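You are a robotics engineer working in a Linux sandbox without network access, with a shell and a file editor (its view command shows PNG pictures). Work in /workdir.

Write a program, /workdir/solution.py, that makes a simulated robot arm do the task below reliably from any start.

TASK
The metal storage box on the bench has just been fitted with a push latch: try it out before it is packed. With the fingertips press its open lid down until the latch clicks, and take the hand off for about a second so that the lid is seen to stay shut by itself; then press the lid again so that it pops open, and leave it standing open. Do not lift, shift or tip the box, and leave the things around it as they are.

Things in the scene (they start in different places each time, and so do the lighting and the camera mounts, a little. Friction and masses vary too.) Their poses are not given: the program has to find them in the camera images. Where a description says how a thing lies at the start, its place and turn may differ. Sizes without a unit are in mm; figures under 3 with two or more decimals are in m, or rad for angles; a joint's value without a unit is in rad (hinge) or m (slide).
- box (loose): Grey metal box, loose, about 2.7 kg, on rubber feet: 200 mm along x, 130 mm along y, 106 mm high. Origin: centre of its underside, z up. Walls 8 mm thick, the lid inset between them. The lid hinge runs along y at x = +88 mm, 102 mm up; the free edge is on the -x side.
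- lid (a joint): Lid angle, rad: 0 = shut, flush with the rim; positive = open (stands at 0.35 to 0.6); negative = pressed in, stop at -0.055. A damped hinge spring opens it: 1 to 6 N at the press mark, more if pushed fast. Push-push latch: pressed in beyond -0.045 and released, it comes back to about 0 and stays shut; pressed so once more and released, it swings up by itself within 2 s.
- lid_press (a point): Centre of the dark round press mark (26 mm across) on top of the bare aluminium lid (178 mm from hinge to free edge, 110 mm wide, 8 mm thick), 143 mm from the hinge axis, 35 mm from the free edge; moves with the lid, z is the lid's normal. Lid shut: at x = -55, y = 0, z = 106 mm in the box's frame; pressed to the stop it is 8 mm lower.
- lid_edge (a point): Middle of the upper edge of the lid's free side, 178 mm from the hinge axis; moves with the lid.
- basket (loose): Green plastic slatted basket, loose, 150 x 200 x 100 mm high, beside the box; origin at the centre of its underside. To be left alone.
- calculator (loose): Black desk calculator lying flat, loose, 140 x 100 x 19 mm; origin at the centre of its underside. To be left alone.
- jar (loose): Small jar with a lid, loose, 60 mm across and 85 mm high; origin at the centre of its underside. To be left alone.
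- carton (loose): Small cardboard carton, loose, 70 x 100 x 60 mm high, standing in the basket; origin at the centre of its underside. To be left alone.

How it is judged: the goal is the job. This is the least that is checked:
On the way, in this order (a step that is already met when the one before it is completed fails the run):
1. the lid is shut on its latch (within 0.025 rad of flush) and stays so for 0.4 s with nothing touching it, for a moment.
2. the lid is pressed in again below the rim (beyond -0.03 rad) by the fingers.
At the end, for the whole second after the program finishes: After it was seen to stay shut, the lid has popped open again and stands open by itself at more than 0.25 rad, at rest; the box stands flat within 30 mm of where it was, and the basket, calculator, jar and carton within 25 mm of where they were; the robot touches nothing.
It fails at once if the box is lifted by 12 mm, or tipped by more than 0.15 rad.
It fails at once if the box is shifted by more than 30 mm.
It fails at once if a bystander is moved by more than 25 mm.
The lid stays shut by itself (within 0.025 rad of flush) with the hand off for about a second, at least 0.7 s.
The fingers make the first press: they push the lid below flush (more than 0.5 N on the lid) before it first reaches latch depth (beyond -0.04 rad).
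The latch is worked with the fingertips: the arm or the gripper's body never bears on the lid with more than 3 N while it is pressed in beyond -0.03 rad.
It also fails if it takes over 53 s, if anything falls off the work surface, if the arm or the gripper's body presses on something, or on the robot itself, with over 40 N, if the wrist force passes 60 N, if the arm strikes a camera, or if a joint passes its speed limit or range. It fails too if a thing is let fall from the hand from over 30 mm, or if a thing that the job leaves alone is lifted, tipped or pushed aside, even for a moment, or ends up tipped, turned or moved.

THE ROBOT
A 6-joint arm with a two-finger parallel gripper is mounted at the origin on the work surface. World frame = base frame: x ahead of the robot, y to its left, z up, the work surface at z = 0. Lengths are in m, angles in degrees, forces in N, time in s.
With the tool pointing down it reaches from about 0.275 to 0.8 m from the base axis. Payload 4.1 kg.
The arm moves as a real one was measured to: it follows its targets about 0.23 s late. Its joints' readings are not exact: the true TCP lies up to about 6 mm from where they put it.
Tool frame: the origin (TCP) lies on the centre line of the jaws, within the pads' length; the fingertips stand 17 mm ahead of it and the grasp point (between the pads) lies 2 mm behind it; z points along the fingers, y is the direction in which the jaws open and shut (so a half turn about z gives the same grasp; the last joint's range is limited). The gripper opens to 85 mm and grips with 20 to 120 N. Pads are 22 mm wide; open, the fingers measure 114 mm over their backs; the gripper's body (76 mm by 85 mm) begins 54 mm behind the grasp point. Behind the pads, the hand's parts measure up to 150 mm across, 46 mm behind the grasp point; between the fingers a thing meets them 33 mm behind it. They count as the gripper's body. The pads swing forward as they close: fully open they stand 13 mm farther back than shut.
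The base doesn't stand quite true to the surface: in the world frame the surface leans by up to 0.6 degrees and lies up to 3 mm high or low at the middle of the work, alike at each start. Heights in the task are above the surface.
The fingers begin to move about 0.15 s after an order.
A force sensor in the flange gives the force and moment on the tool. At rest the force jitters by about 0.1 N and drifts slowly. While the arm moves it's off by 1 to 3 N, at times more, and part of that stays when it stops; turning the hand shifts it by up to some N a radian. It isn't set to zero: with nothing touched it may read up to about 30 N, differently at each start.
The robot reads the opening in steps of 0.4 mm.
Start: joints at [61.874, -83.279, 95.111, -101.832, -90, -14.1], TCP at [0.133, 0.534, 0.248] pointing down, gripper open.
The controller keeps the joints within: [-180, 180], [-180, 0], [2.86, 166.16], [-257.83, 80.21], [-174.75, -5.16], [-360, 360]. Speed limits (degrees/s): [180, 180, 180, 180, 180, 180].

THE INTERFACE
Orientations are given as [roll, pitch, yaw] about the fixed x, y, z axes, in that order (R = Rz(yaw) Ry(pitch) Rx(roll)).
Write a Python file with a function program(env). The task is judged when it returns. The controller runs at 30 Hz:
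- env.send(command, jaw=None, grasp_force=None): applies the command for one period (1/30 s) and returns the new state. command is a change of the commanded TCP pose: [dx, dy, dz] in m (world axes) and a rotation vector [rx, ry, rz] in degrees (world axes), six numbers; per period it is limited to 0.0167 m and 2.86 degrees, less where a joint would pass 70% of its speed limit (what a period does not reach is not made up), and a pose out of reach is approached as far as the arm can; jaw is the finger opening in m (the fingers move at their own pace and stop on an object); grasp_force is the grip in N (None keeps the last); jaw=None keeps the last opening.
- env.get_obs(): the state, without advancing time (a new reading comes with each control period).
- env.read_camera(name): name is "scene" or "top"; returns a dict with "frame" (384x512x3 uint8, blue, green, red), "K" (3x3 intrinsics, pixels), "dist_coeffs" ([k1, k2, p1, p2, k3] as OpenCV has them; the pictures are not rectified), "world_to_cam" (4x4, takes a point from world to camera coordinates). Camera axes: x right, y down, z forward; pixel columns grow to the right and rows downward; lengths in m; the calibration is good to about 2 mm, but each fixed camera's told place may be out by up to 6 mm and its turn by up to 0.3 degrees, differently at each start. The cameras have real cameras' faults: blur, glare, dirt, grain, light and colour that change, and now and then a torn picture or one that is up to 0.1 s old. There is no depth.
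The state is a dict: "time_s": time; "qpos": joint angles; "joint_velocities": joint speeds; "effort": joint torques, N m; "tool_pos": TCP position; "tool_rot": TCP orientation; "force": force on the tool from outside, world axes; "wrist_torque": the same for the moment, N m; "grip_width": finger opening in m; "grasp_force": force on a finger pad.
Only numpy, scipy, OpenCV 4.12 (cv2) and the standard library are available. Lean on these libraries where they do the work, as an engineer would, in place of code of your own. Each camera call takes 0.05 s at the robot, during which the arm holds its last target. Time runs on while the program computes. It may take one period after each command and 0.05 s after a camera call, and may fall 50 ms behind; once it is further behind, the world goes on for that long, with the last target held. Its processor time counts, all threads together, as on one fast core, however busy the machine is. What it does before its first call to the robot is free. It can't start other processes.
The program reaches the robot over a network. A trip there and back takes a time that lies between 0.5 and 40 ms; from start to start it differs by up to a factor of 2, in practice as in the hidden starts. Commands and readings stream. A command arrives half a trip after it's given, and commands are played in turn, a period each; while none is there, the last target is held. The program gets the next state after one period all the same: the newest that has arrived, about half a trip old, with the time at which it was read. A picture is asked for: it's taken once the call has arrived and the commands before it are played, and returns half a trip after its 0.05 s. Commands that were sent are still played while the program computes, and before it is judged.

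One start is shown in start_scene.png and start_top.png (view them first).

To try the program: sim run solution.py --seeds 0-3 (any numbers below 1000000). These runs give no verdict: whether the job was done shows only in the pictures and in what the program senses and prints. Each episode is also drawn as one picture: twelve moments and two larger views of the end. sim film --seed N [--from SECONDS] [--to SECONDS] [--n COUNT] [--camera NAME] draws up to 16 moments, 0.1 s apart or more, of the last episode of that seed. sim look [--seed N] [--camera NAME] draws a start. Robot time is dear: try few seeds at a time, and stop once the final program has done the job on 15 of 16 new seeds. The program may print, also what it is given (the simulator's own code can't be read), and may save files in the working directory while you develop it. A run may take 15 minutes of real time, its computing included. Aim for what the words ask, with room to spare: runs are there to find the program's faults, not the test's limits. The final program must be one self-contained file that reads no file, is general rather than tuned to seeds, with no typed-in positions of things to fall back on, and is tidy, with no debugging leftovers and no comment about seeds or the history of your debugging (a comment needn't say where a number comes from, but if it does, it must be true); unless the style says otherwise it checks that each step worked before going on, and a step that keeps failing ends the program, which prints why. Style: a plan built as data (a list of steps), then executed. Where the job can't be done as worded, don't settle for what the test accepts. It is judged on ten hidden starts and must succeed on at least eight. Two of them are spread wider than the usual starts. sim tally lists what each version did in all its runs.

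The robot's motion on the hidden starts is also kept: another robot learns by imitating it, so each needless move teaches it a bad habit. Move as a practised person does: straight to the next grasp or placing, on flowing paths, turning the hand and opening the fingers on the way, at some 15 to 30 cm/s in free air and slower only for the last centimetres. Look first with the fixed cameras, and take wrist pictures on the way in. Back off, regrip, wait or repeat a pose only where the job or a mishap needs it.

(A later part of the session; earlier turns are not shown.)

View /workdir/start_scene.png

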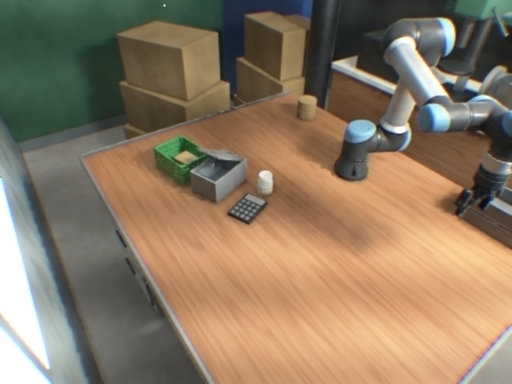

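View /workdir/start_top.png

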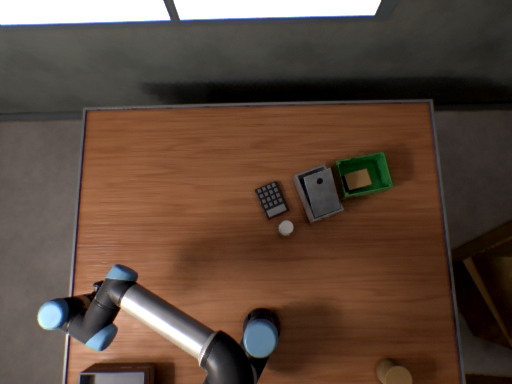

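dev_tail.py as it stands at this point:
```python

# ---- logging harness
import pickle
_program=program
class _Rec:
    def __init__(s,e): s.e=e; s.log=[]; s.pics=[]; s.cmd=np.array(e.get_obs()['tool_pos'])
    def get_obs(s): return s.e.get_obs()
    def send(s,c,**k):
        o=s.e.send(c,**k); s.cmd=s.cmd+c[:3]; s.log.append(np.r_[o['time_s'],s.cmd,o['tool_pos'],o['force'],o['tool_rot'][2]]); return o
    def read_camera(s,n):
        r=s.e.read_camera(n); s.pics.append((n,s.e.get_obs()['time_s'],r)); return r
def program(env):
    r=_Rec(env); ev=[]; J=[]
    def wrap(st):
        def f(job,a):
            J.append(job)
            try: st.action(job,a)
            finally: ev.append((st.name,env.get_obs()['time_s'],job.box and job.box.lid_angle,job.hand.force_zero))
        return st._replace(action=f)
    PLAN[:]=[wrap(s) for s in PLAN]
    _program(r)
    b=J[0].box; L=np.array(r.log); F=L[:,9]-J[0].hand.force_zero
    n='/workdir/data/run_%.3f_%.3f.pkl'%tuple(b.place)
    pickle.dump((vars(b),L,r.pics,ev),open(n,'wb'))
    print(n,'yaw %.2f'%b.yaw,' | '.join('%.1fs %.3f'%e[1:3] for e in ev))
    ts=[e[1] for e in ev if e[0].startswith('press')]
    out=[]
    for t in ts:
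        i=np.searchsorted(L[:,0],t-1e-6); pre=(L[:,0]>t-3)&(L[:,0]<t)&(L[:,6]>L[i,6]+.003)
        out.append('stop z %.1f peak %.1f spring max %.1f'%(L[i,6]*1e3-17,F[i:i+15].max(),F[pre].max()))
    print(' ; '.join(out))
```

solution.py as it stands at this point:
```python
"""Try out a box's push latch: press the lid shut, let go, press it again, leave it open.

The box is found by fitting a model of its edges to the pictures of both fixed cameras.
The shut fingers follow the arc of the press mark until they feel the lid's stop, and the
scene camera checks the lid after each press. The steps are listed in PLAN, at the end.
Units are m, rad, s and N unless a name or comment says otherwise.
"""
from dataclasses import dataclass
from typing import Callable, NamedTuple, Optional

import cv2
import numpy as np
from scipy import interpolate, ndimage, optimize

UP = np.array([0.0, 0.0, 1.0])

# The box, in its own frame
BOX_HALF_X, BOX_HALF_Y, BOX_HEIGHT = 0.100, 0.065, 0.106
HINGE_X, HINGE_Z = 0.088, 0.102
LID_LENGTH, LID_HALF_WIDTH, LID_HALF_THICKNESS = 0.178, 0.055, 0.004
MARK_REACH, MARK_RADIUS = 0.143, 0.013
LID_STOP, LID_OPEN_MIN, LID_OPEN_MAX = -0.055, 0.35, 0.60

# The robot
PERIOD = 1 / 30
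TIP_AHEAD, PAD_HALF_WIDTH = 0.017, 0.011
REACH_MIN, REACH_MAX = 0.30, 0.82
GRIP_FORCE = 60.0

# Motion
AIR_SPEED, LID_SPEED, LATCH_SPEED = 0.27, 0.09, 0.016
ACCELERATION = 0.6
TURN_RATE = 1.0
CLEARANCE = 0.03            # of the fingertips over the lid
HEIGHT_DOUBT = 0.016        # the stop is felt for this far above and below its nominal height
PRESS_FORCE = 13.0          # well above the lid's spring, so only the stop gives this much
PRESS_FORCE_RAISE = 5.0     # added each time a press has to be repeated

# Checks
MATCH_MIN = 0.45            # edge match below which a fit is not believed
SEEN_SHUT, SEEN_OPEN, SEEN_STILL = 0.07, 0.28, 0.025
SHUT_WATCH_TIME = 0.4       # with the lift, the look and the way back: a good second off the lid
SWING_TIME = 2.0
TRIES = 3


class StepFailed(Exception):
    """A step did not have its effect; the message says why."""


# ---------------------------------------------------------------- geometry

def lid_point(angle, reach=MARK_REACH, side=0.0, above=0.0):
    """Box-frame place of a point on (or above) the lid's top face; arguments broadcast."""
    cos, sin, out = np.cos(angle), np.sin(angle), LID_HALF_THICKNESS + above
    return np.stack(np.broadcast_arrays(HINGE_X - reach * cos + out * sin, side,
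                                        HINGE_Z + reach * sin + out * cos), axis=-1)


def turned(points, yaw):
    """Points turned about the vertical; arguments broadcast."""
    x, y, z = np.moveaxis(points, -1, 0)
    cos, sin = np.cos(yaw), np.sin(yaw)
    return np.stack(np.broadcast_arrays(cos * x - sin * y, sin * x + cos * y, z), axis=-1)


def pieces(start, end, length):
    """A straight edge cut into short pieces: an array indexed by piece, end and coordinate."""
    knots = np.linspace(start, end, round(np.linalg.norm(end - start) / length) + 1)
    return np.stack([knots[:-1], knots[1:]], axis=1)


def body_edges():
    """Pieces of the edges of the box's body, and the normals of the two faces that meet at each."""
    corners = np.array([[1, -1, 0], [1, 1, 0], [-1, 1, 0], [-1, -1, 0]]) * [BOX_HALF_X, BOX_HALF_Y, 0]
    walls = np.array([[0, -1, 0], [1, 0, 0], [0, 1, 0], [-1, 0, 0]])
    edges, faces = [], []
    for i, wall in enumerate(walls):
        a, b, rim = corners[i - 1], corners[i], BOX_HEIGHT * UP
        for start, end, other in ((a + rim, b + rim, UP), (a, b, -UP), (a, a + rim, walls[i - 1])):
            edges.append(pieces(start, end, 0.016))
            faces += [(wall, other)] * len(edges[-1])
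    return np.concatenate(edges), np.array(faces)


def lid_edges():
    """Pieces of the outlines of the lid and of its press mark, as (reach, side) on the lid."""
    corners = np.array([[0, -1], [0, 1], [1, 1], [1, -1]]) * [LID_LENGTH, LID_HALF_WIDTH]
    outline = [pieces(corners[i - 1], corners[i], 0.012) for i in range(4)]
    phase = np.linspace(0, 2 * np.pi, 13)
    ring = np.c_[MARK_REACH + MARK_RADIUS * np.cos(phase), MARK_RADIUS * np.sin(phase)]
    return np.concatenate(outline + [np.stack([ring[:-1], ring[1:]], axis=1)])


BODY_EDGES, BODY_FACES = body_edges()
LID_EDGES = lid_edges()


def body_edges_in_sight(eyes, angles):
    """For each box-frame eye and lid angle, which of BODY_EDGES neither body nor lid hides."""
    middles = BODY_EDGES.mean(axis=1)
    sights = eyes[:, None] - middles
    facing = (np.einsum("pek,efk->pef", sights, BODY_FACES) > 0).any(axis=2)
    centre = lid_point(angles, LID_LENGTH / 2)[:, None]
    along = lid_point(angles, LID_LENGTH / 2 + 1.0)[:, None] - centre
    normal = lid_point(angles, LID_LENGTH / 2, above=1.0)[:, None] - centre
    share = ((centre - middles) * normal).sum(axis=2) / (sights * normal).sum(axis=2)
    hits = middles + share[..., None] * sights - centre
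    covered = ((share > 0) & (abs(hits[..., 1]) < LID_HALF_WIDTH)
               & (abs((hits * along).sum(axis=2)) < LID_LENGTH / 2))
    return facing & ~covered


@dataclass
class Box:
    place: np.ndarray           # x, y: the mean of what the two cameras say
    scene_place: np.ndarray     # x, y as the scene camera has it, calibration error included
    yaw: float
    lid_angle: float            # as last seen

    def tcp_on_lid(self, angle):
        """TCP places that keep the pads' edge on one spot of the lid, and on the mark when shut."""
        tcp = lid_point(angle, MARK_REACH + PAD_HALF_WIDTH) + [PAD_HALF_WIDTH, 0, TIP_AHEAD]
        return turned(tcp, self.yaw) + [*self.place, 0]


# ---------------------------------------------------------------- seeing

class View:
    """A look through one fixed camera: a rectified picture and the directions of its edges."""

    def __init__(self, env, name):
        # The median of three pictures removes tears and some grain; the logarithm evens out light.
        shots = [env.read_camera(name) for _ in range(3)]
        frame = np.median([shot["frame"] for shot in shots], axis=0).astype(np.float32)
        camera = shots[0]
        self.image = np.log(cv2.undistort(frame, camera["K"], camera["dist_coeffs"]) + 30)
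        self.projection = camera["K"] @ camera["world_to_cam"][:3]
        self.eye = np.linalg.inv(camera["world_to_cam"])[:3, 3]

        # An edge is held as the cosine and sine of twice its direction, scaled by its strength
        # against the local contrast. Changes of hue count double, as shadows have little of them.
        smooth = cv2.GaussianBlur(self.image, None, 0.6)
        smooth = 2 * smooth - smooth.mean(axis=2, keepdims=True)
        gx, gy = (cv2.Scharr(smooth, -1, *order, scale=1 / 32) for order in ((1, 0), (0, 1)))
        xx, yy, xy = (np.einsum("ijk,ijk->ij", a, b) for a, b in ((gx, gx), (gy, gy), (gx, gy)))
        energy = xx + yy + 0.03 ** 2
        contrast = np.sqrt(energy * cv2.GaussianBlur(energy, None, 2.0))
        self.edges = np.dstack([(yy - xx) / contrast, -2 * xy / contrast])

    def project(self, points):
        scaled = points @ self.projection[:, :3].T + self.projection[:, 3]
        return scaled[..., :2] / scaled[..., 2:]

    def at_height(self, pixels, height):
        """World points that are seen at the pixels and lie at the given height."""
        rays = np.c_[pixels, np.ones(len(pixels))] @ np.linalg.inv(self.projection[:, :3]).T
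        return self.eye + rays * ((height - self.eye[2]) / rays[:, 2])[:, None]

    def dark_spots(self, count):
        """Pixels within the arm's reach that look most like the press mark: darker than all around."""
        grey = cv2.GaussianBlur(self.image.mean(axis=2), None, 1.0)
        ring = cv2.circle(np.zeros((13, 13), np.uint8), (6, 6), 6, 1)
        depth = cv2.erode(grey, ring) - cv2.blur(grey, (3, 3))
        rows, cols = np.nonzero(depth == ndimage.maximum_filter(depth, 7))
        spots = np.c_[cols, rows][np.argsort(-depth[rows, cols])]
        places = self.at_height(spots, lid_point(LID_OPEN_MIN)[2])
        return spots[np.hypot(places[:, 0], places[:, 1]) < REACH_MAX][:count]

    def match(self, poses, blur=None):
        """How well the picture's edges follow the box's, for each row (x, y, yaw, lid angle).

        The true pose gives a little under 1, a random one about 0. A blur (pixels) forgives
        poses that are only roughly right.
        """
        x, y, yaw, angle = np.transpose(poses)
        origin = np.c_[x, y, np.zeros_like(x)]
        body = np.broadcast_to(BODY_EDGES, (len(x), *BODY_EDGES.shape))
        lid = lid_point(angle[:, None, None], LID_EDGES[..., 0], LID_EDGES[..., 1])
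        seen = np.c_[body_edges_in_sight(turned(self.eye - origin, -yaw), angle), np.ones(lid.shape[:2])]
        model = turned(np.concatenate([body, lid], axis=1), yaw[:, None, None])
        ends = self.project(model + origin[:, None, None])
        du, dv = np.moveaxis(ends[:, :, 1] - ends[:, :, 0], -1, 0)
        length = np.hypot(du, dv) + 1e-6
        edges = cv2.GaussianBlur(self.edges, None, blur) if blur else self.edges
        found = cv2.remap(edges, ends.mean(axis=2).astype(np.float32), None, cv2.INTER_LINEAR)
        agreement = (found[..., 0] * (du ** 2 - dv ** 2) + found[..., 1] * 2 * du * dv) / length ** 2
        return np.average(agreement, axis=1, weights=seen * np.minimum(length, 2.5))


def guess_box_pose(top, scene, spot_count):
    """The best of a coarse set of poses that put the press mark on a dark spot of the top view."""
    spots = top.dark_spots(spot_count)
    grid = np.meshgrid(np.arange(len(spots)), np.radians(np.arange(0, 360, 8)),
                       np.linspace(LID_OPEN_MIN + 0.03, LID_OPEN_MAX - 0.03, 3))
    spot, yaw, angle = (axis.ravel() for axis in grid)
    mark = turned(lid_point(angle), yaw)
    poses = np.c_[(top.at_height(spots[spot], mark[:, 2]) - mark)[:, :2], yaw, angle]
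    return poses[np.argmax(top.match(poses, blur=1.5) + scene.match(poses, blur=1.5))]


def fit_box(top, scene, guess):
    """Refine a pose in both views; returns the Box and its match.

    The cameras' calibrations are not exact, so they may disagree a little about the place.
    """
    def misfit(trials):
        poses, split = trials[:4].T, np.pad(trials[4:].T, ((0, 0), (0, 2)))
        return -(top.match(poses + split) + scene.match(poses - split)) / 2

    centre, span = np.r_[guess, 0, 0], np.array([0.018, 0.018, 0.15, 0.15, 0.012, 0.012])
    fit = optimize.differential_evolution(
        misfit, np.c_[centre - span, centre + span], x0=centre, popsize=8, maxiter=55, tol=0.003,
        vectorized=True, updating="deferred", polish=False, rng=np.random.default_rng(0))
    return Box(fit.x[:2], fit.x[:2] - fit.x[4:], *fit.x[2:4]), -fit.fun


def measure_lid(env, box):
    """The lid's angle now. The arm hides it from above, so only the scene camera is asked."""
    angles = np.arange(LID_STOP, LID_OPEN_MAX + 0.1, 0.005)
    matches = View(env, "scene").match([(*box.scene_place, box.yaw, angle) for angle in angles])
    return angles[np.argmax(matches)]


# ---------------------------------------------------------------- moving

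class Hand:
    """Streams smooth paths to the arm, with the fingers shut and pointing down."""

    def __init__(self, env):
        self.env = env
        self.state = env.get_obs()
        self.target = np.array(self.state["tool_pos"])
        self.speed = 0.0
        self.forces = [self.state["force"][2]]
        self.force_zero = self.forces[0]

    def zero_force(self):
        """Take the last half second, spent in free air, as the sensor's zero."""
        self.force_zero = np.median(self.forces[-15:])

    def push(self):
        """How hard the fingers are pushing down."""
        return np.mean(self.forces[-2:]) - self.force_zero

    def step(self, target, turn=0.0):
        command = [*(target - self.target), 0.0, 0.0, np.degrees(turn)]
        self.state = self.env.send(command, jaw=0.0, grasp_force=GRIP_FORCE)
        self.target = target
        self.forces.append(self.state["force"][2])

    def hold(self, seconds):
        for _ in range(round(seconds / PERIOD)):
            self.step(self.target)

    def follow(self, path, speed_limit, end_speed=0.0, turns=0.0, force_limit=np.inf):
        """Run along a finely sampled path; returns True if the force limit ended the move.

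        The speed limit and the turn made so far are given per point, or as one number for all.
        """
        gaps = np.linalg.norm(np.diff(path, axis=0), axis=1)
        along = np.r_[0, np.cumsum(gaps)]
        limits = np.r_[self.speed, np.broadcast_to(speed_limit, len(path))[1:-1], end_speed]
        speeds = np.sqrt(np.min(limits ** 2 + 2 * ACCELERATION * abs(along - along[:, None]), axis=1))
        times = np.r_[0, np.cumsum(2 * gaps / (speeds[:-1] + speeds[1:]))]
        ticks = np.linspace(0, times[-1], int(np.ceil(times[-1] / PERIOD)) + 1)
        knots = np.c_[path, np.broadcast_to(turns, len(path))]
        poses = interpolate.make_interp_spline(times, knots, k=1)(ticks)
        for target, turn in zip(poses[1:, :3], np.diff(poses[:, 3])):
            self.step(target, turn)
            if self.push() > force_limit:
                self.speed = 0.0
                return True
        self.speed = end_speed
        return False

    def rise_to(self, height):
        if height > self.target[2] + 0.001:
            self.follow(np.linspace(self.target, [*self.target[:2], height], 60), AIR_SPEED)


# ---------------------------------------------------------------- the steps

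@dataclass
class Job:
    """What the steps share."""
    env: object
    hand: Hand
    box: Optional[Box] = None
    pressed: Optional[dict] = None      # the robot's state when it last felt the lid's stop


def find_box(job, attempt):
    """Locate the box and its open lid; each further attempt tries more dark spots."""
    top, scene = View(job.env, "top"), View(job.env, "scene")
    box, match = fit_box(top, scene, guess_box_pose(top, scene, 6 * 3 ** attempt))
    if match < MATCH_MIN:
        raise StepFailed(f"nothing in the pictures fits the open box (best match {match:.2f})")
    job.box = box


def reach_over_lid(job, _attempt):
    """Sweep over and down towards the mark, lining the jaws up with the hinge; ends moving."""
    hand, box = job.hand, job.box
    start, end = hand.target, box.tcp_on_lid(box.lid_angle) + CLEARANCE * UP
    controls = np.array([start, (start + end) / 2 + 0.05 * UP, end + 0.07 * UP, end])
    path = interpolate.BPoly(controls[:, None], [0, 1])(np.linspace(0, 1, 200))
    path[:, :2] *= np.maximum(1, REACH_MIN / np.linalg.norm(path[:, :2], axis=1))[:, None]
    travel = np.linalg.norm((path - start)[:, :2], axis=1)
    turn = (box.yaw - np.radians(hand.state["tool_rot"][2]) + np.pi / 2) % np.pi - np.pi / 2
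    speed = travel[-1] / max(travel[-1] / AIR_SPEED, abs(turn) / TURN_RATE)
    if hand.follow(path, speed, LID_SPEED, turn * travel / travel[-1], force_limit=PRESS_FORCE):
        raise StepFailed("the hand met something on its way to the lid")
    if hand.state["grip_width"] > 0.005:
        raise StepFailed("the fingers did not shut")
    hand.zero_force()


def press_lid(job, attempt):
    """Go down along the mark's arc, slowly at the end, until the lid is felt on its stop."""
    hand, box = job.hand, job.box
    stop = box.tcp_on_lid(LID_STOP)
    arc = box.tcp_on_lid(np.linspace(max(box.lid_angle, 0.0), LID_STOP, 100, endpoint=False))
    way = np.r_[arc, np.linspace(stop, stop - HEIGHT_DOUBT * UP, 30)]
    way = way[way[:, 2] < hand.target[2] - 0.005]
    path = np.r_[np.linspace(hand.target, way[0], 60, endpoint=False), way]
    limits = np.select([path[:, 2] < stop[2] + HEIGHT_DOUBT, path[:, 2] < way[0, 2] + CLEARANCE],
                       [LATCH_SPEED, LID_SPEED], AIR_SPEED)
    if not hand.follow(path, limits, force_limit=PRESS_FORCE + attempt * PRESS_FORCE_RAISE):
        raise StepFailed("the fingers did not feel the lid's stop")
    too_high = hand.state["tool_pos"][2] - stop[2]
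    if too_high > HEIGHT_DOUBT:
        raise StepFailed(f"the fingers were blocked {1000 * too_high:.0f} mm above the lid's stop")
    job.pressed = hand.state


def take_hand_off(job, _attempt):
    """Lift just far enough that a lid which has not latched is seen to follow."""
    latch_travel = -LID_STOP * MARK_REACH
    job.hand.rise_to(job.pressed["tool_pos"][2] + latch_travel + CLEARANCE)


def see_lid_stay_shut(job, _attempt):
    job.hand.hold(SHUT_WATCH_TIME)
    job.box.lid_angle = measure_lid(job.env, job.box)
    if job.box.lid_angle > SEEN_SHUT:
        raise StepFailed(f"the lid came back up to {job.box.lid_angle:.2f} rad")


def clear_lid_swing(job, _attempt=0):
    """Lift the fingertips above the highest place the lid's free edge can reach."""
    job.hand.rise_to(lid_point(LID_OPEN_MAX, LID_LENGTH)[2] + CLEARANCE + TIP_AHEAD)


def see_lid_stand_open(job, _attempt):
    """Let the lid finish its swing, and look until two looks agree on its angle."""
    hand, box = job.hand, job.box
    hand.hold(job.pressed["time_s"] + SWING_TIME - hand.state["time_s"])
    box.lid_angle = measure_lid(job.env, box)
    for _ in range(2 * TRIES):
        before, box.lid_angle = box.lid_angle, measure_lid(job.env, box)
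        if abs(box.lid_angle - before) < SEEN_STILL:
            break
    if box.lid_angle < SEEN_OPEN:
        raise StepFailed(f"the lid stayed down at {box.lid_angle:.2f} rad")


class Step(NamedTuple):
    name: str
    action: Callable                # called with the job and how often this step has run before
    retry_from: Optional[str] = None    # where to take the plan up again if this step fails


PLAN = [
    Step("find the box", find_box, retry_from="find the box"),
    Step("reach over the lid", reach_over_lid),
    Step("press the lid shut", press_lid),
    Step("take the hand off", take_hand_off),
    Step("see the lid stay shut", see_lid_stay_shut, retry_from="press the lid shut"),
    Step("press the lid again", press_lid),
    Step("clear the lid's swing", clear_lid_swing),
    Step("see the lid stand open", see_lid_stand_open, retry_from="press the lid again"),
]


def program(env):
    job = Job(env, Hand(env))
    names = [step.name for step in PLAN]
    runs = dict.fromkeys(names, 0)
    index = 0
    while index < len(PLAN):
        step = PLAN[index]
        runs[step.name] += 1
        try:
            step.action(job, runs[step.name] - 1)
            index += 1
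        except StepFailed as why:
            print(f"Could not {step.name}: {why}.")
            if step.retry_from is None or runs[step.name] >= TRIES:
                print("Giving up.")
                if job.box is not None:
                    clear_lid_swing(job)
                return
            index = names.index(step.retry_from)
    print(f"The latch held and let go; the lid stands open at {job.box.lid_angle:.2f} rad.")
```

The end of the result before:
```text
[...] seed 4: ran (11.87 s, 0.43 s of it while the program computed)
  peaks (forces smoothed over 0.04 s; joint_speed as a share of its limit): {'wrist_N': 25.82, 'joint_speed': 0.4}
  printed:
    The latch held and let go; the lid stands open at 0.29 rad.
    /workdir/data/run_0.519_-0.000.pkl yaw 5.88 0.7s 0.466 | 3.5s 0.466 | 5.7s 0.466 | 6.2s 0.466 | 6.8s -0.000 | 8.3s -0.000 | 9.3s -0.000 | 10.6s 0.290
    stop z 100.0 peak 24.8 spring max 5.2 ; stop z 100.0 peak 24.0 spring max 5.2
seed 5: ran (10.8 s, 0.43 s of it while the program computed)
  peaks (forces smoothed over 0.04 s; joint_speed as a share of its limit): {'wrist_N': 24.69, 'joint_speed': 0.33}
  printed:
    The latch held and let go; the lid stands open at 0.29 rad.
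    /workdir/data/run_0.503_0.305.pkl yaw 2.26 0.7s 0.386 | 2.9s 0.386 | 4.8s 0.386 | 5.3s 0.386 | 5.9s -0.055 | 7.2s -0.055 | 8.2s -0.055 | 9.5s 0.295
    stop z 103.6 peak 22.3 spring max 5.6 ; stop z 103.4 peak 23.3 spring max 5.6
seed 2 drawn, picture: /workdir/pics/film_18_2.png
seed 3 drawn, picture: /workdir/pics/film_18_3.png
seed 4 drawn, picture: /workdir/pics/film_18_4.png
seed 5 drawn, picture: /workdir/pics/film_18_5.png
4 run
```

```bash
cd /workdir; cat > tl.py <<'E'
import pickle,glob,sys
from solution import *
np.set_printoptions(precision=2,suppress=True,linewidth=220)
class E:
    def __init__(s,l): s.i=iter(l)
    def read_camera(s,n): return next(s.i)
A=np.arange(-.05,.7,.005)
def tile(v,b,a):
    o=np.r_[b[:2],0]
    c=v.project(o+[0,0,.12]).astype(int)-42
    im=cv2.resize(np.clip(np.exp(v.image)-30,0,255).astype(np.uint8)[c[1]:c[1]+84,c[0]:c[0]+84],(336,336),interpolation=cv2.INTER_CUBIC)
    e=v.project(turned(lid_point(a,LID_EDGES[...,0],LID_EDGES[...,1]),b[2])+o)
    for q in ((e.mean(1)-c+.5)*4): cv2.circle(im,tuple(q.astype(int)),1,(0,0,255),-1)
    return im
if __name__=='__main__':
  T=[]
  def do(shots,b,tag):
    v=View(E(shots),'');m=v.match([(*b,a) for a in A]);a=A[m.argmax()];print(tag,'%.3f %.2f'%(a,m.max()),m[::10]);T.append(tile(v,b,a))
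  for f in glob.glob('data/probe*'):
    p,L,pics=pickle.load(open(f,'rb'))
    for s in pics[1:]: do(s['scene'],np.r_[p[:2]-p[4:],p[2]],f)
  for f in sorted(glob.glob('data/run*')):
    b,L,pics,ev=pickle.load(open(f,'rb')); S=[p for p in pics if p[0]=='scene']
    for i in range(0,len(S),3): do([s[2] for s in S[i:i+3]],np.r_[b['scene_place'],b['yaw']],f+' %.1f'%S[i][1])
  while len(T)%6:T.append(T[0]*0)
  cv2.imwrite('m.png',np.vstack([np.hstack(T[i:i+6]) for i in range(0,len(T),6)]))
E
python3 tl.py
```

View /workdir/m.png

```text
data/probe_0.58_-0.08.pkl 0.015 0.79 [0.66 0.77 0.71 0.54 0.53 0.51 0.5  0.53 0.53 0.5  0.53 0.53 0.53 0.5  0.53]
data/probe_0.58_-0.08.pkl 0.345 0.78 [0.62 0.71 0.61 0.51 0.51 0.57 0.61 0.71 0.78 0.59 0.54 0.49 0.52 0.51 0.51]
data/probe_0.58_-0.08.pkl 0.355 0.77 [0.62 0.7  0.58 0.5  0.51 0.57 0.61 0.71 0.76 0.59 0.55 0.49 0.54 0.51 0.52]
data/probe_0.52_0.25.pkl 0.025 0.77 [0.6  0.7  0.72 0.59 0.55 0.54 0.53 0.52 0.5  0.53 0.5  0.47 0.47 0.49 0.57]
data/probe_0.52_0.25.pkl 0.335 0.82 [0.67 0.74 0.67 0.63 0.54 0.58 0.66 0.72 0.78 0.57 0.57 0.58 0.55 0.51 0.51]
data/probe_0.52_0.25.pkl 0.345 0.82 [0.67 0.73 0.68 0.63 0.55 0.58 0.65 0.7  0.81 0.6  0.57 0.58 0.55 0.52 0.51]
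data/run_0.503_0.305.pkl 0.3 0.385 0.90 [0.59 0.55 0.59 0.6  0.56 0.55 0.6  0.6  0.79 0.86 0.6  0.49 0.51 0.48 0.48]
data/run_0.503_0.305.pkl 5.8 -0.050 0.85 [0.85 0.83 0.72 0.64 0.62 0.6  0.57 0.49 0.5  0.5  0.5  0.48 0.49 0.43 0.46]
data/run_0.503_0.305.pkl 9.2 0.295 0.92 [0.64 0.58 0.58 0.63 0.62 0.63 0.78 0.92 0.7  0.51 0.5  0.47 0.46 0.45 0.41]
data/run_0.503_0.305.pkl 9.4 0.295 0.91 [0.64 0.58 0.57 0.61 0.62 0.63 0.76 0.91 0.7  0.5  0.48 0.46 0.45 0.44 0.41]
data/run_0.505_-0.009.pkl 0.3 0.395 0.90 [0.79 0.73 0.72 0.67 0.7  0.75 0.76 0.84 0.82 0.88 0.79 0.73 0.75 0.77 0.78]
data/run_0.505_-0.009.pkl 6.6 0.695 0.74 [0.72 0.72 0.65 0.62 0.56 0.62 0.62 0.58 0.57 0.59 0.63 0.63 0.61 0.6  0.65]
data/run_0.505_-0.009.pkl 9.2 0.695 0.76 [0.68 0.61 0.6  0.65 0.66 0.63 0.61 0.6  0.59 0.57 0.61 0.61 0.59 0.59 0.64]
data/run_0.505_-0.009.pkl 11.8 -0.015 0.75 [0.73 0.72 0.66 0.64 0.57 0.63 0.62 0.59 0.58 0.6  0.62 0.63 0.6  0.6  0.65]
data/run_0.505_-0.009.pkl 15.4 0.295 0.86 [0.77 0.69 0.72 0.72 0.73 0.79 0.77 0.86 0.74 0.7  0.7  0.68 0.73 0.75 0.77]
data/run_0.505_-0.009.pkl 15.5 0.295 0.87 [0.77 0.7  0.71 0.72 0.73 0.79 0.77 0.87 0.75 0.7  0.7  0.68 0.73 0.75 0.77]
data/run_0.519_-0.000.pkl 0.3 0.470 0.74 [0.52 0.52 0.55 0.53 0.51 0.52 0.53 0.56 0.59 0.62 0.72 0.72 0.61 0.59 0.55]
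data/run_0.519_-0.000.pkl 6.7 -0.000 0.59 [0.47 0.59 0.5  0.43 0.39 0.38 0.37 0.35 0.36 0.38 0.4  0.38 0.36 0.38 0.38]
data/run_0.519_-0.000.pkl 10.3 0.280 0.72 [0.54 0.51 0.53 0.54 0.55 0.58 0.67 0.7  0.61 0.52 0.52 0.52 0.52 0.52 0.48]
data/run_0.519_-0.000.pkl 10.5 0.290 0.71 [0.53 0.5  0.53 0.54 0.55 0.58 0.67 0.7  0.61 0.52 0.52 0.52 0.52 0.52 0.48]
data/run_0.626_-0.074.pkl 0.3 0.450 0.89 [0.61 0.56 0.54 0.57 0.61 0.64 0.64 0.69 0.72 0.79 0.89 0.79 0.67 0.63 0.61]
data/run_0.626_-0.074.pkl 7.2 -0.030 0.81 [0.78 0.74 0.61 0.56 0.53 0.5  0.48 0.48 0.44 0.45 0.48 0.47 0.45 0.46 0.42]
data/run_0.626_-0.074.pkl 10.7 0.290 0.87 [0.61 0.58 0.57 0.62 0.67 0.7  0.82 0.86 0.68 0.58 0.58 0.56 0.56 0.57 0.52]
data/run_0.626_-0.074.pkl 10.9 0.290 0.87 [0.61 0.57 0.57 0.62 0.67 0.7  0.82 0.86 0.69 0.58 0.58 0.57 0.57 0.56 0.52]
```

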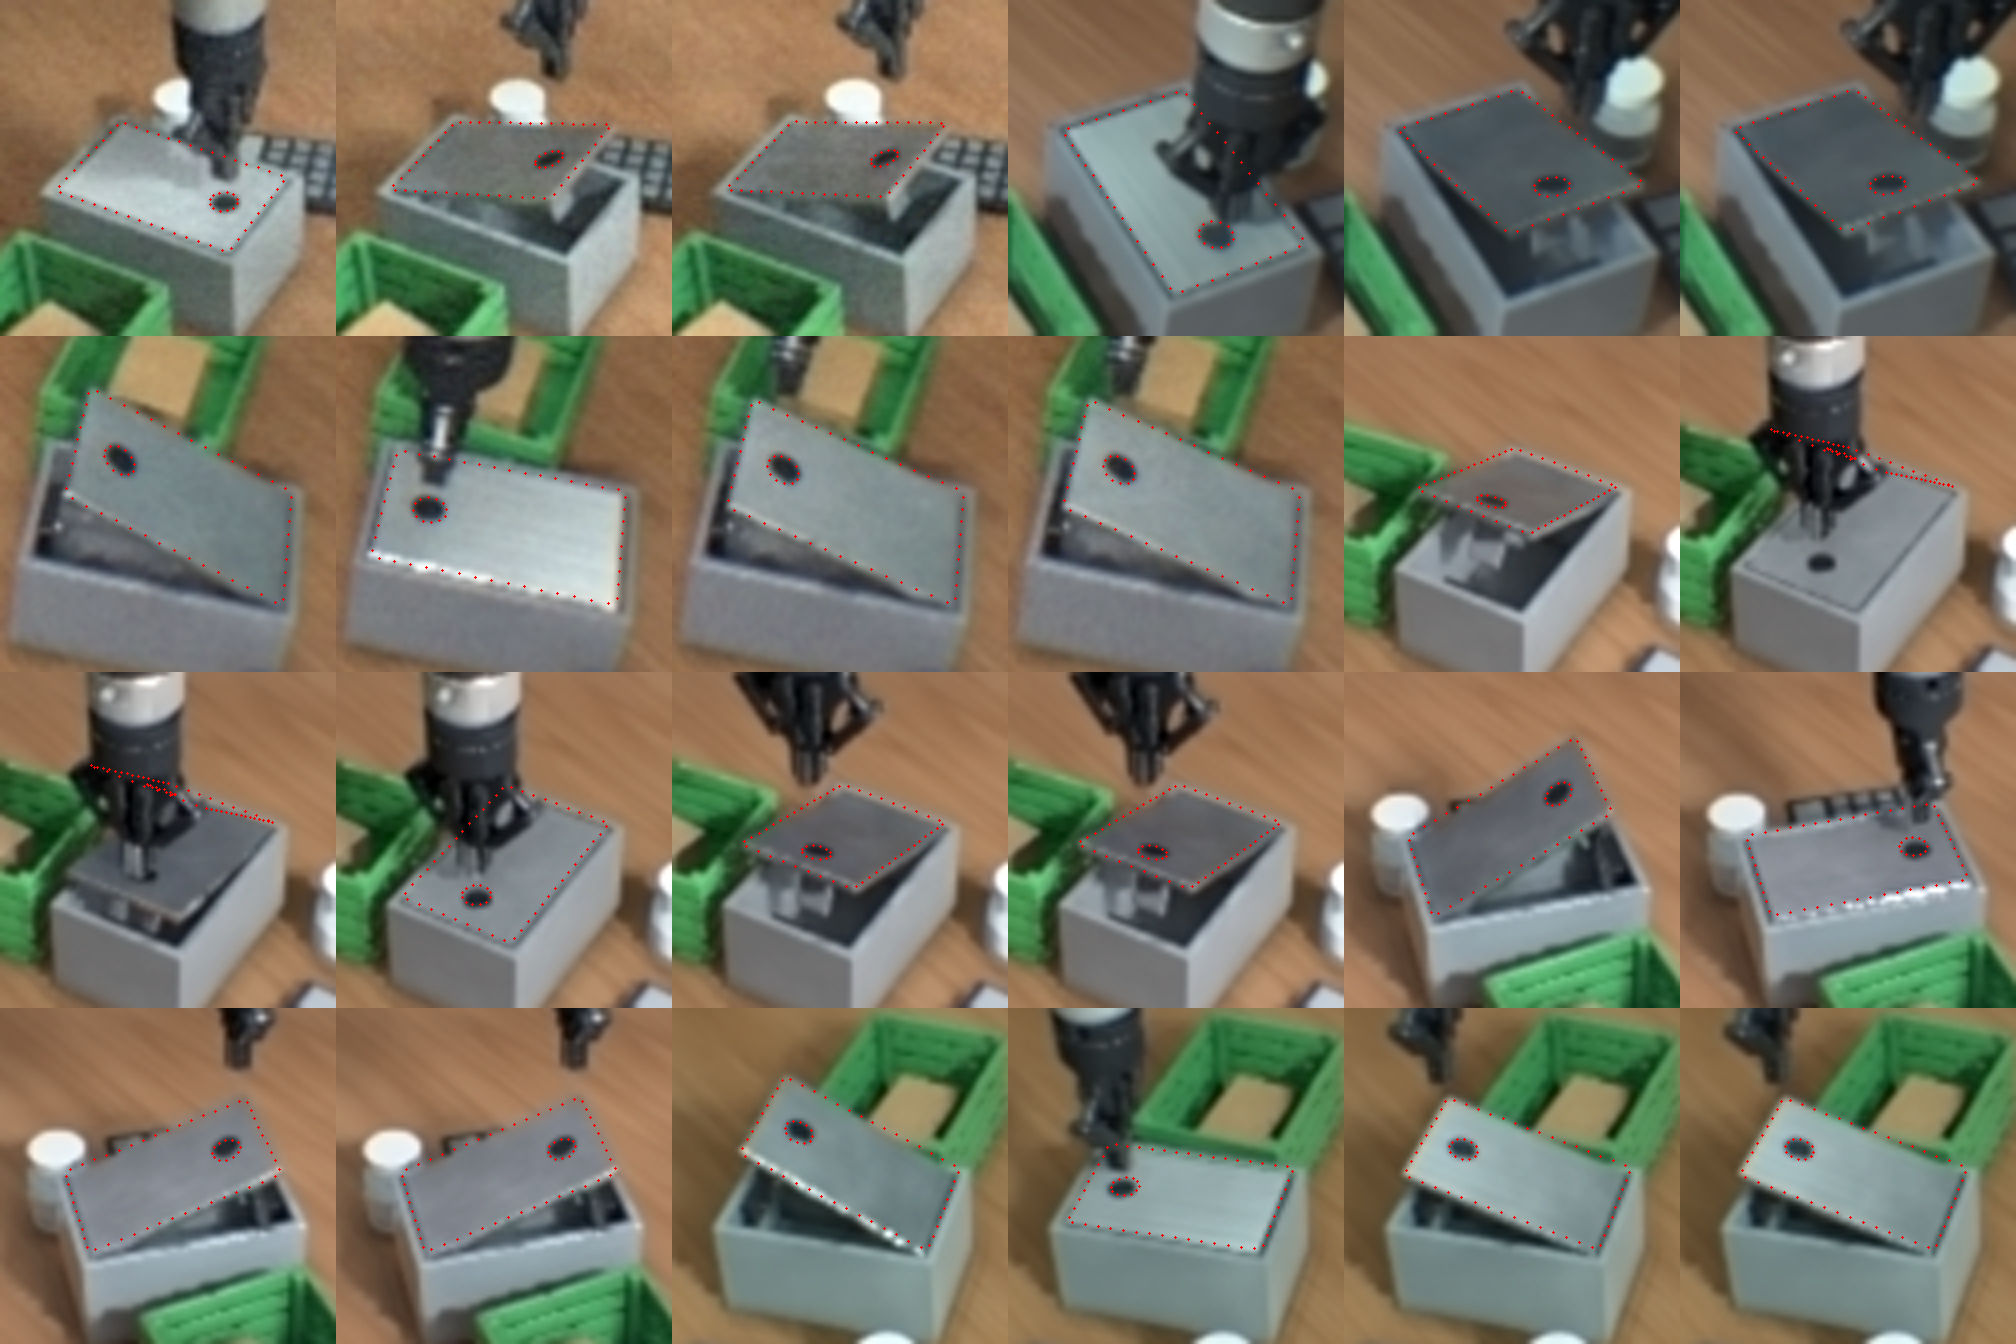

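```bash
cd /workdir; python3 - <<'E'
s=open('solution.py').read()
def rep(a,b):
    global s
    assert s.count(a)==1,a
    s=s.replace(a,b)
rep('''weights=seen * np.minimum(length, 2.5))
''','''weights=seen * np.minimum(length, 2.5))

    def mark_darkness(self, place, yaw, angles):
        """For each lid angle, how much darker the mark's place is than the lid around it."""
        phase = np.linspace(0, 2 * np.pi, 16, endpoint=False)

        def brightness(radius):
            circle = lid_point(angles[:, None], MARK_REACH + radius * np.cos(phase), radius * np.sin(phase))
            pixels = self.project(turned(circle, yaw) + [*place, 0]).astype(np.float32)
            return cv2.remap(self.image, pixels, None, cv2.INTER_LINEAR).mean(axis=2)

        around = np.percentile(brightness(1.6 * MARK_RADIUS), 20, axis=1)
        return np.maximum(around - brightness(0.6 * MARK_RADIUS).mean(axis=1), 0)
''')
a=s.index('def measure_lid'); b=s.index('# ---------------------------------------------------------------- moving')
s=s[:a]+'''def measure_lid(env, box, tcp_height):
    """The lid's angle now, out of those that the hand above it leaves room for.

    The arm hides the box from above, so only the scene camera is asked.
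    """
    angles = np.arange(LID_STOP, box.start_angle + 0.05, 0.005)
    angles = angles[box.tcp_on_lid(angles)[:, 2] < tcp_height]
    scene = View(env, "scene")
    matches = scene.match([(*box.scene_place, box.yaw, angle) for angle in angles])
    return angles[np.argmax(matches + scene.mark_darkness(box.scene_place, box.yaw, angles))]


'''+s[b:]
rep('''    lid_angle: float            # as last seen
''','''    start_angle: float          # of the lid, as it was found
''')
rep('''    pressed: Optional[dict] = None      # the robot's state when it last felt the lid's stop
''','''    lid_angle: Optional[float] = None   # as last seen
    pressed: Optional[dict] = None      # the robot's state when it last felt the lid's stop

    def look_at_lid(self):
        self.lid_angle = measure_lid(self.env, self.box, self.hand.target[2])
        return self.lid_angle
''')
rep("    job.box = box\n","    job.box, job.lid_angle = box, box.start_angle\n")
rep("box.tcp_on_lid(box.lid_angle)","box.tcp_on_lid(job.lid_angle)")
rep("max(box.lid_angle, 0.0)","max(job.lid_angle, 0.0)")
rep('''    job.box.lid_angle = measure_lid(job.env, job.box)
    if job.box.lid_angle > SEEN_SHUT:
''','''    if job.look_at_lid() > SEEN_SHUT:
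''')
a=s.index('    hand, box = job.hand, job.box\n    hand.hold(job.pressed'); b=s.index('class Step(N')
s=s[:a]+'''    job.hand.hold(job.pressed["time_s"] + SWING_TIME - job.hand.state["time_s"])
    before = job.look_at_lid()
    for _ in range(2 * TRIES):
        if abs(job.look_at_lid() - before) < SEEN_STILL:
            break
        before = job.lid_angle
    if job.lid_angle < SEEN_OPEN:
        raise StepFailed(f"the lid stayed down at {job.lid_angle:.2f} rad")


'''+s[b:]
s=s.replace('job.box.lid_angle','job.lid_angle')
rep('0.07, 0.28, 0.025','0.07, 0.22, 0.012')
rep('0.27, 0.09, 0.016','0.27, 0.09, 0.015')
rep('PRESS_FORCE = 13.0','PRESS_FORCE = 12.0')
rep('RAISE = 5.0     # added each time a press has to be repeated\n','RAISE = 2.0     # added each time a press has to be repeated\nBUMP_FORCE = 18.0           # ends a move that should be in free air\n')
rep('travel[-1], force_limit=PRESS_FORCE)','travel[-1], force_limit=BUMP_FORCE)')
rep('Step("press the lid shut", press_lid)','Step("press the lid shut", press_lid, retry_from="press the lid shut")')
rep('Step("press the lid again", press_lid)','Step("press the lid again", press_lid, retry_from="press the lid again")')
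open('solution.py','w').write(s)
t=open('dev_tail.py').read().replace('job.box and job.box.lid_angle','job.lid_angle'); open('dev_tail.py','w').write(t)
t=open('tl.py').read().replace("for a in A]);","for a in A])+v.mark_darkness(b[:2],b[2],A);"); open('tl.py','w').write(t)
E
python3 tl.py
cat > swing_tail.py <<'E'

def _watch(job,a):
    class One:
        def __init__(s,r): s.r=r
        def read_camera(s,n): return s.r
    R=[]
    for i in range(22):
        R.append((job.env.e.read_camera('scene'),job.env.get_obs()['time_s']-job.pressed['time_s'])); job.hand.hold(.1 if i<12 else .35)
    print(' '.join('%.1f:%.3f'%(t,measure_lid(One(r),job.box,1)) for r,t in R))
    job.look_at_lid()
PLAN[-1]=PLAN[-1]._replace(action=_watch)
E
cat solution.py dev_tail.py swing_tail.py > dev2.py; sim run dev2.py --seeds 1-3
```

```text
data/probe_0.58_-0.08.pkl 0.010 1.48 [1.05 1.46 1.06 0.54 0.53 0.55 0.62 0.53 0.53 0.5  0.53 0.53 0.53 0.5  0.53]
data/probe_0.58_-0.08.pkl 0.345 1.26 [0.62 0.71 0.61 0.51 0.51 0.57 0.61 0.75 1.26 0.61 0.54 0.51 0.52 0.51 0.51]
data/probe_0.58_-0.08.pkl 0.350 1.20 [0.62 0.7  0.58 0.5  0.51 0.57 0.61 0.71 1.2  0.68 0.55 0.49 0.54 0.51 0.52]
data/probe_0.52_0.25.pkl 0.015 1.23 [0.91 1.19 0.97 0.59 0.55 0.54 0.53 0.52 0.5  0.54 0.5  0.47 0.47 0.49 0.57]
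data/probe_0.52_0.25.pkl 0.345 1.16 [0.67 0.74 0.72 0.71 0.54 0.58 0.66 0.78 1.14 0.63 0.57 0.58 0.55 0.51 0.51]
data/probe_0.52_0.25.pkl 0.350 1.15 [0.67 0.73 0.7  0.72 0.56 0.58 0.65 0.7  1.15 0.71 0.57 0.58 0.55 0.52 0.51]
data/run_0.503_0.305.pkl 0.3 0.390 1.60 [0.59 0.55 0.59 0.6  0.56 0.55 0.6  0.68 1.2  1.57 0.99 0.56 0.51 0.48 0.48]
data/run_0.503_0.305.pkl 5.8 -0.050 1.59 [1.59 1.36 0.72 0.64 0.62 0.65 0.83 0.49 0.5  0.5  0.5  0.48 0.49 0.43 0.46]
data/run_0.503_0.305.pkl 9.2 0.305 1.67 [0.64 0.58 0.58 0.63 0.62 0.63 1.12 1.66 1.26 0.71 0.5  0.47 0.46 0.45 0.41]
data/run_0.503_0.305.pkl 9.4 0.305 1.63 [0.64 0.58 0.57 0.61 0.62 0.63 1.09 1.63 1.27 0.67 0.48 0.46 0.45 0.44 0.41]
data/run_0.505_-0.009.pkl 0.3 0.395 1.22 [0.79 0.73 0.72 0.67 0.7  0.96 0.76 0.84 0.82 1.21 0.79 0.73 0.75 0.77 0.78]
data/run_0.505_-0.009.pkl 6.6 -0.050 1.41 [1.41 1.12 0.65 0.62 0.56 0.62 0.71 0.58 0.57 0.59 0.63 0.63 0.61 0.6  0.65]
data/run_0.505_-0.009.pkl 9.2 0.130 0.90 [0.68 0.61 0.6  0.79 0.83 0.63 0.61 0.6  0.59 0.57 0.61 0.61 0.59 0.59 0.64]
data/run_0.505_-0.009.pkl 11.8 -0.045 1.40 [1.4  1.15 0.66 0.64 0.57 0.63 0.62 0.59 0.58 0.6  0.62 0.63 0.6  0.6  0.65]
data/run_0.505_-0.009.pkl 15.4 0.300 1.27 [0.77 0.69 0.94 0.97 0.73 0.79 0.8  1.27 0.8  0.71 0.7  0.68 0.73 0.76 0.77]
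data/run_0.505_-0.009.pkl 15.5 0.300 1.29 [0.77 0.7  0.89 0.97 0.73 0.79 0.79 1.29 0.83 0.7  0.7  0.68 0.73 0.76 0.77]
data/run_0.519_-0.000.pkl 0.3 0.480 1.32 [0.52 0.52 0.55 0.53 0.51 0.52 0.53 0.56 0.59 0.62 1.17 1.26 0.7  0.59 0.55]
data/run_0.519_-0.000.pkl 6.7 -0.020 1.08 [0.96 1.01 0.54 0.43 0.39 0.38 0.37 0.35 0.36 0.38 0.4  0.38 0.36 0.38 0.38]
data/run_0.519_-0.000.pkl 10.3 0.300 1.34 [0.54 0.51 0.53 0.54 0.55 0.58 0.93 1.34 1.03 0.52 0.52 0.52 0.52 0.52 0.48]
data/run_0.519_-0.000.pkl 10.5 0.300 1.34 [0.53 0.5  0.53 0.54 0.55 0.58 0.91 1.34 1.05 0.52 0.52 0.52 0.52 0.52 0.48]
data/run_0.626_-0.074.pkl 0.3 0.455 1.55 [0.61 0.56 0.54 0.57 0.61 0.64 0.64 0.69 0.72 1.1  1.53 1.37 0.9  0.64 0.61]
data/run_0.626_-0.074.pkl 7.2 -0.035 1.39 [1.33 1.07 0.61 0.56 0.53 0.5  0.48 0.48 0.44 0.45 0.48 0.47 0.45 0.46 0.42]
data/run_0.626_-0.074.pkl 10.7 0.295 1.52 [0.61 0.58 0.57 0.62 0.67 0.72 1.3  1.51 1.06 0.67 0.58 0.56 0.56 0.57 0.52]
data/run_0.626_-0.074.pkl 10.9 0.295 1.53 [0.61 0.57 0.57 0.62 0.67 0.7  1.28 1.52 1.09 0.68 0.58 0.57 0.57 0.56 0.52]
seed 1: ran (16.07 s, 0.98 s of it while the program computed)
  peaks (forces smoothed over 0.04 s; joint_speed as a share of its limit): {'wrist_N': 23.73, 'joint_speed': 0.17}
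  printed:
    1.0:0.265 1.2:0.300 1.3:0.315 1.5:0.330 1.6:0.340 1.8:0.345 1.9:0.350 2.1:0.350 2.2:0.350 2.4:0.350 2.5:0.350 2.7:0.350 2.8:0.350 3.2:0.355 3.6:0.350 4.0:0.355 4.4:0.350 4.8:0.350 5.1:0.355 5.5:0.355 5.9:0.350 6.3:0.355
    The latch held and let go; the lid stands open at 0.35 rad.
    /workdir/data/run_0.523_0.247.pkl yaw 4.48 0.6s 0.467 | 2.8s 0.467 | 4.8s 0.467 | 5.3s 0.467 | 5.9s 0.020 | 7.3s 0.020 | 8.2s 0.020 | 14.8s 0.350
    stop z 103.3 peak 21.7 spring max 4.6 ; stop z 103.2 peak 21.8 spring max 4.8
seed 2: ran (17.37 s, 0.96 s of it while the program computed)
  peaks (forces smoothed over 0.04 s; joint_speed as a share of its limit): {'wrist_N': 21.95, 'joint_speed': 0.29}
  printed:
    1.0:0.210 1.2:0.240 1.3:0.260 1.5:0.265 1.6:0.275 1.8:0.285 1.9:0.290 2.1:0.295 2.2:0.295 2.4:0.295 2.5:0.295 2.7:0.295 2.8:0.295 3.2:0.295 3.6:0.295 4.0:0.295 4.4:0.295 4.8:0.295 5.1:0.295 5.5:0.295 5.9:0.295 6.3:0.295
    The latch held and let go; the lid stands open at 0.29 rad.
    /workdir/data/run_0.626_-0.074.pkl yaw 2.24 0.6s 0.451 | 4.0s 0.451 | 6.1s 0.451 | 6.6s 0.451 | 7.2s -0.030 | 8.6s -0.030 | 9.6s -0.030 | 16.1s 0.295
    stop z 102.8 peak 20.3 spring max 5.7 ; stop z 102.8 peak 20.1 spring max 5.7
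seed 3: ran (16.87 s, 0.98 s of it while the program computed)
  peaks (forces smoothed over 0.04 s; joint_speed as a share of its limit): {'wrist_N': 23.68, 'joint_speed': 0.2}
  printed:
    1.0:0.220 1.2:0.250 1.3:0.275 1.5:0.290 1.6:0.300 1.8:0.300 1.9:0.310 2.1:0.310 2.2:0.310 2.4:0.310 2.5:0.305 2.7:0.310 2.8:0.310 3.2:0.315 3.6:0.310 4.0:0.315 4.4:0.315 4.8:0.315 5.1:0.315 5.5:0.315 5.9:0.315 6.3:0.315
    The latch held and let go; the lid stands open at 0.31 rad.
    /workdir/data/run_0.506_-0.009.pkl yaw 3.52 0.6s 0.397 | 3.5s 0.397 | 5.5s 0.397 | 6.0s 0.397 | 6.6s -0.040 | 8.1s -0.040 | 9.0s -0.040 | 15.6s 0.310
    stop z 102.0 peak 21.5 spring max 5.8 ; stop z 101.9 peak 22.6 spring max 6.1
seed 1 drawn, picture: /workdir/pics/film_21_1.png
seed 2 drawn, picture: /workdir/pics/film_21_2.png
seed 3 drawn, picture: /workdir/pics/film_21_3.png
3 run
```

```bash
cd /workdir; cat > an.py <<'E'
import pickle,glob,sys
from tl import *
for f in sorted(glob.glob('data/run*')):
    b,L,pics,ev=pickle.load(open(f,'rb'))
    t=L[:,0];z=L[:,6]*1e3;F=L[:,9]-ev[-1][3]
    ts=[e[1] for e in ev if e[0].startswith('press')]
    i1,i2=np.searchsorted(t,np.array(ts[-2:])-1e-6)
    base=np.median(F[i1+18:i2-28])
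    j=i2
    while F[j]-base>2: j-=1
    k=i2
    while F[k]-base>7: k-=1
    r=i1+np.argmax(z[i1:]>z[j])
    S=[p[2] for p in pics if p[0]=='scene']
    fits=[]
    for sh,a in ((S[:3],ev[0][2]),(S[3:6],0),(S[-3:],ev[-1][2])):
        v=View(E(sh),''); c=np.r_[b['scene_place'],b['yaw'],a]; sp=np.array([.012,.012,.08,.06])
        fits.append(optimize.differential_evolution(lambda p:-v.match(p.T),np.c_[c-sp,c+sp],vectorized=True,updating='deferred',polish=False,tol=1e-4,rng=0).x)
    d=fits[2]-fits[0]
    print(f[9:-4],'presses',len(ts),'travel %.1f mm, off %.2f s'%(z[j]-z[k],t[j]-t[r]),'shift',d[:2]*1e3,'%.3f'%d[2],'mid',(fits[1]-fits[0])[:2]*1e3,'init',(fits[0][:2]-b['scene_place'])*1e3,'lid refit %.3f %.3f %.3f'%tuple(x[3] for x in fits),'trackerr %.1f'%(1e3*np.linalg.norm(L[-1,1:4]-L[-1,4:7])))
E
python3 an.py; sim tally
```

```text
0.503_0.305 presses 2 travel 8.2 mm, off 1.38 s shift [ 1.47 -1.35] 0.004 mid [6.17 3.49] init [-0.4   0.09] lid refit 0.379 0.000 0.302 trackerr 0.0
0.505_-0.009 presses 4 travel 8.0 mm, off 1.46 s shift [0.37 1.04] -0.004 mid [6.7 4.7] init [ 0.43 -0.11] lid refit 0.395 0.034 0.302 trackerr 0.0
0.506_-0.009 presses 2 travel 8.0 mm, off 1.52 s shift [0.15 0.83] -0.003 mid [6.62 4.99] init [-0.44 -0.46] lid refit 0.395 0.035 0.302 trackerr 0.0
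0.519_-0.000 presses 2 travel 8.0 mm, off 1.52 s shift [-2.74  2.34] 0.002 mid [-1.76  3.59] init [0.12 0.04] lid refit 0.462 0.019 0.296 trackerr 0.0
0.523_0.247 presses 2 travel 8.8 mm, off 1.39 s shift [0.72 0.06] 0.000 mid [-2.11  1.5 ] init [-0.12 -1.14] lid refit 0.458 0.022 0.342 trackerr 0.0
0.626_-0.074 presses 2 travel 8.1 mm, off 1.46 s shift [-0.5  -4.05] 0.016 mid [-2.66 -5.99] init [2.89 1.24] lid refit 0.451 -0.059 0.273 trackerr 0.0
version 1, cap.py: 4 runs, on seeds 0-3; peak wrist force 0 N, highest fall 0 mm, largest shift of a thing to be left alone 0 mm
version 2, cap.py: 8 runs, on seeds 4-11; peak wrist force 0 N, highest fall 0 mm, largest shift of a thing to be left alone 0 mm
version 3, probe.py: 2 runs, on seeds 0-1; peak wrist force 20 N, highest fall 0 mm, largest shift of a thing to be left alone 0 mm
version 4, dev.py: 4 runs, on seeds 2-5; peak wrist force 41 N, highest fall 0 mm, largest shift of a thing to be left alone 0 mm
version 5, dev2.py: 3 runs, on seeds 1-3; peak wrist force 24 N, highest fall 0 mm, largest shift of a thing to be left alone 0 mm
The program as it stands hasn't run.
```

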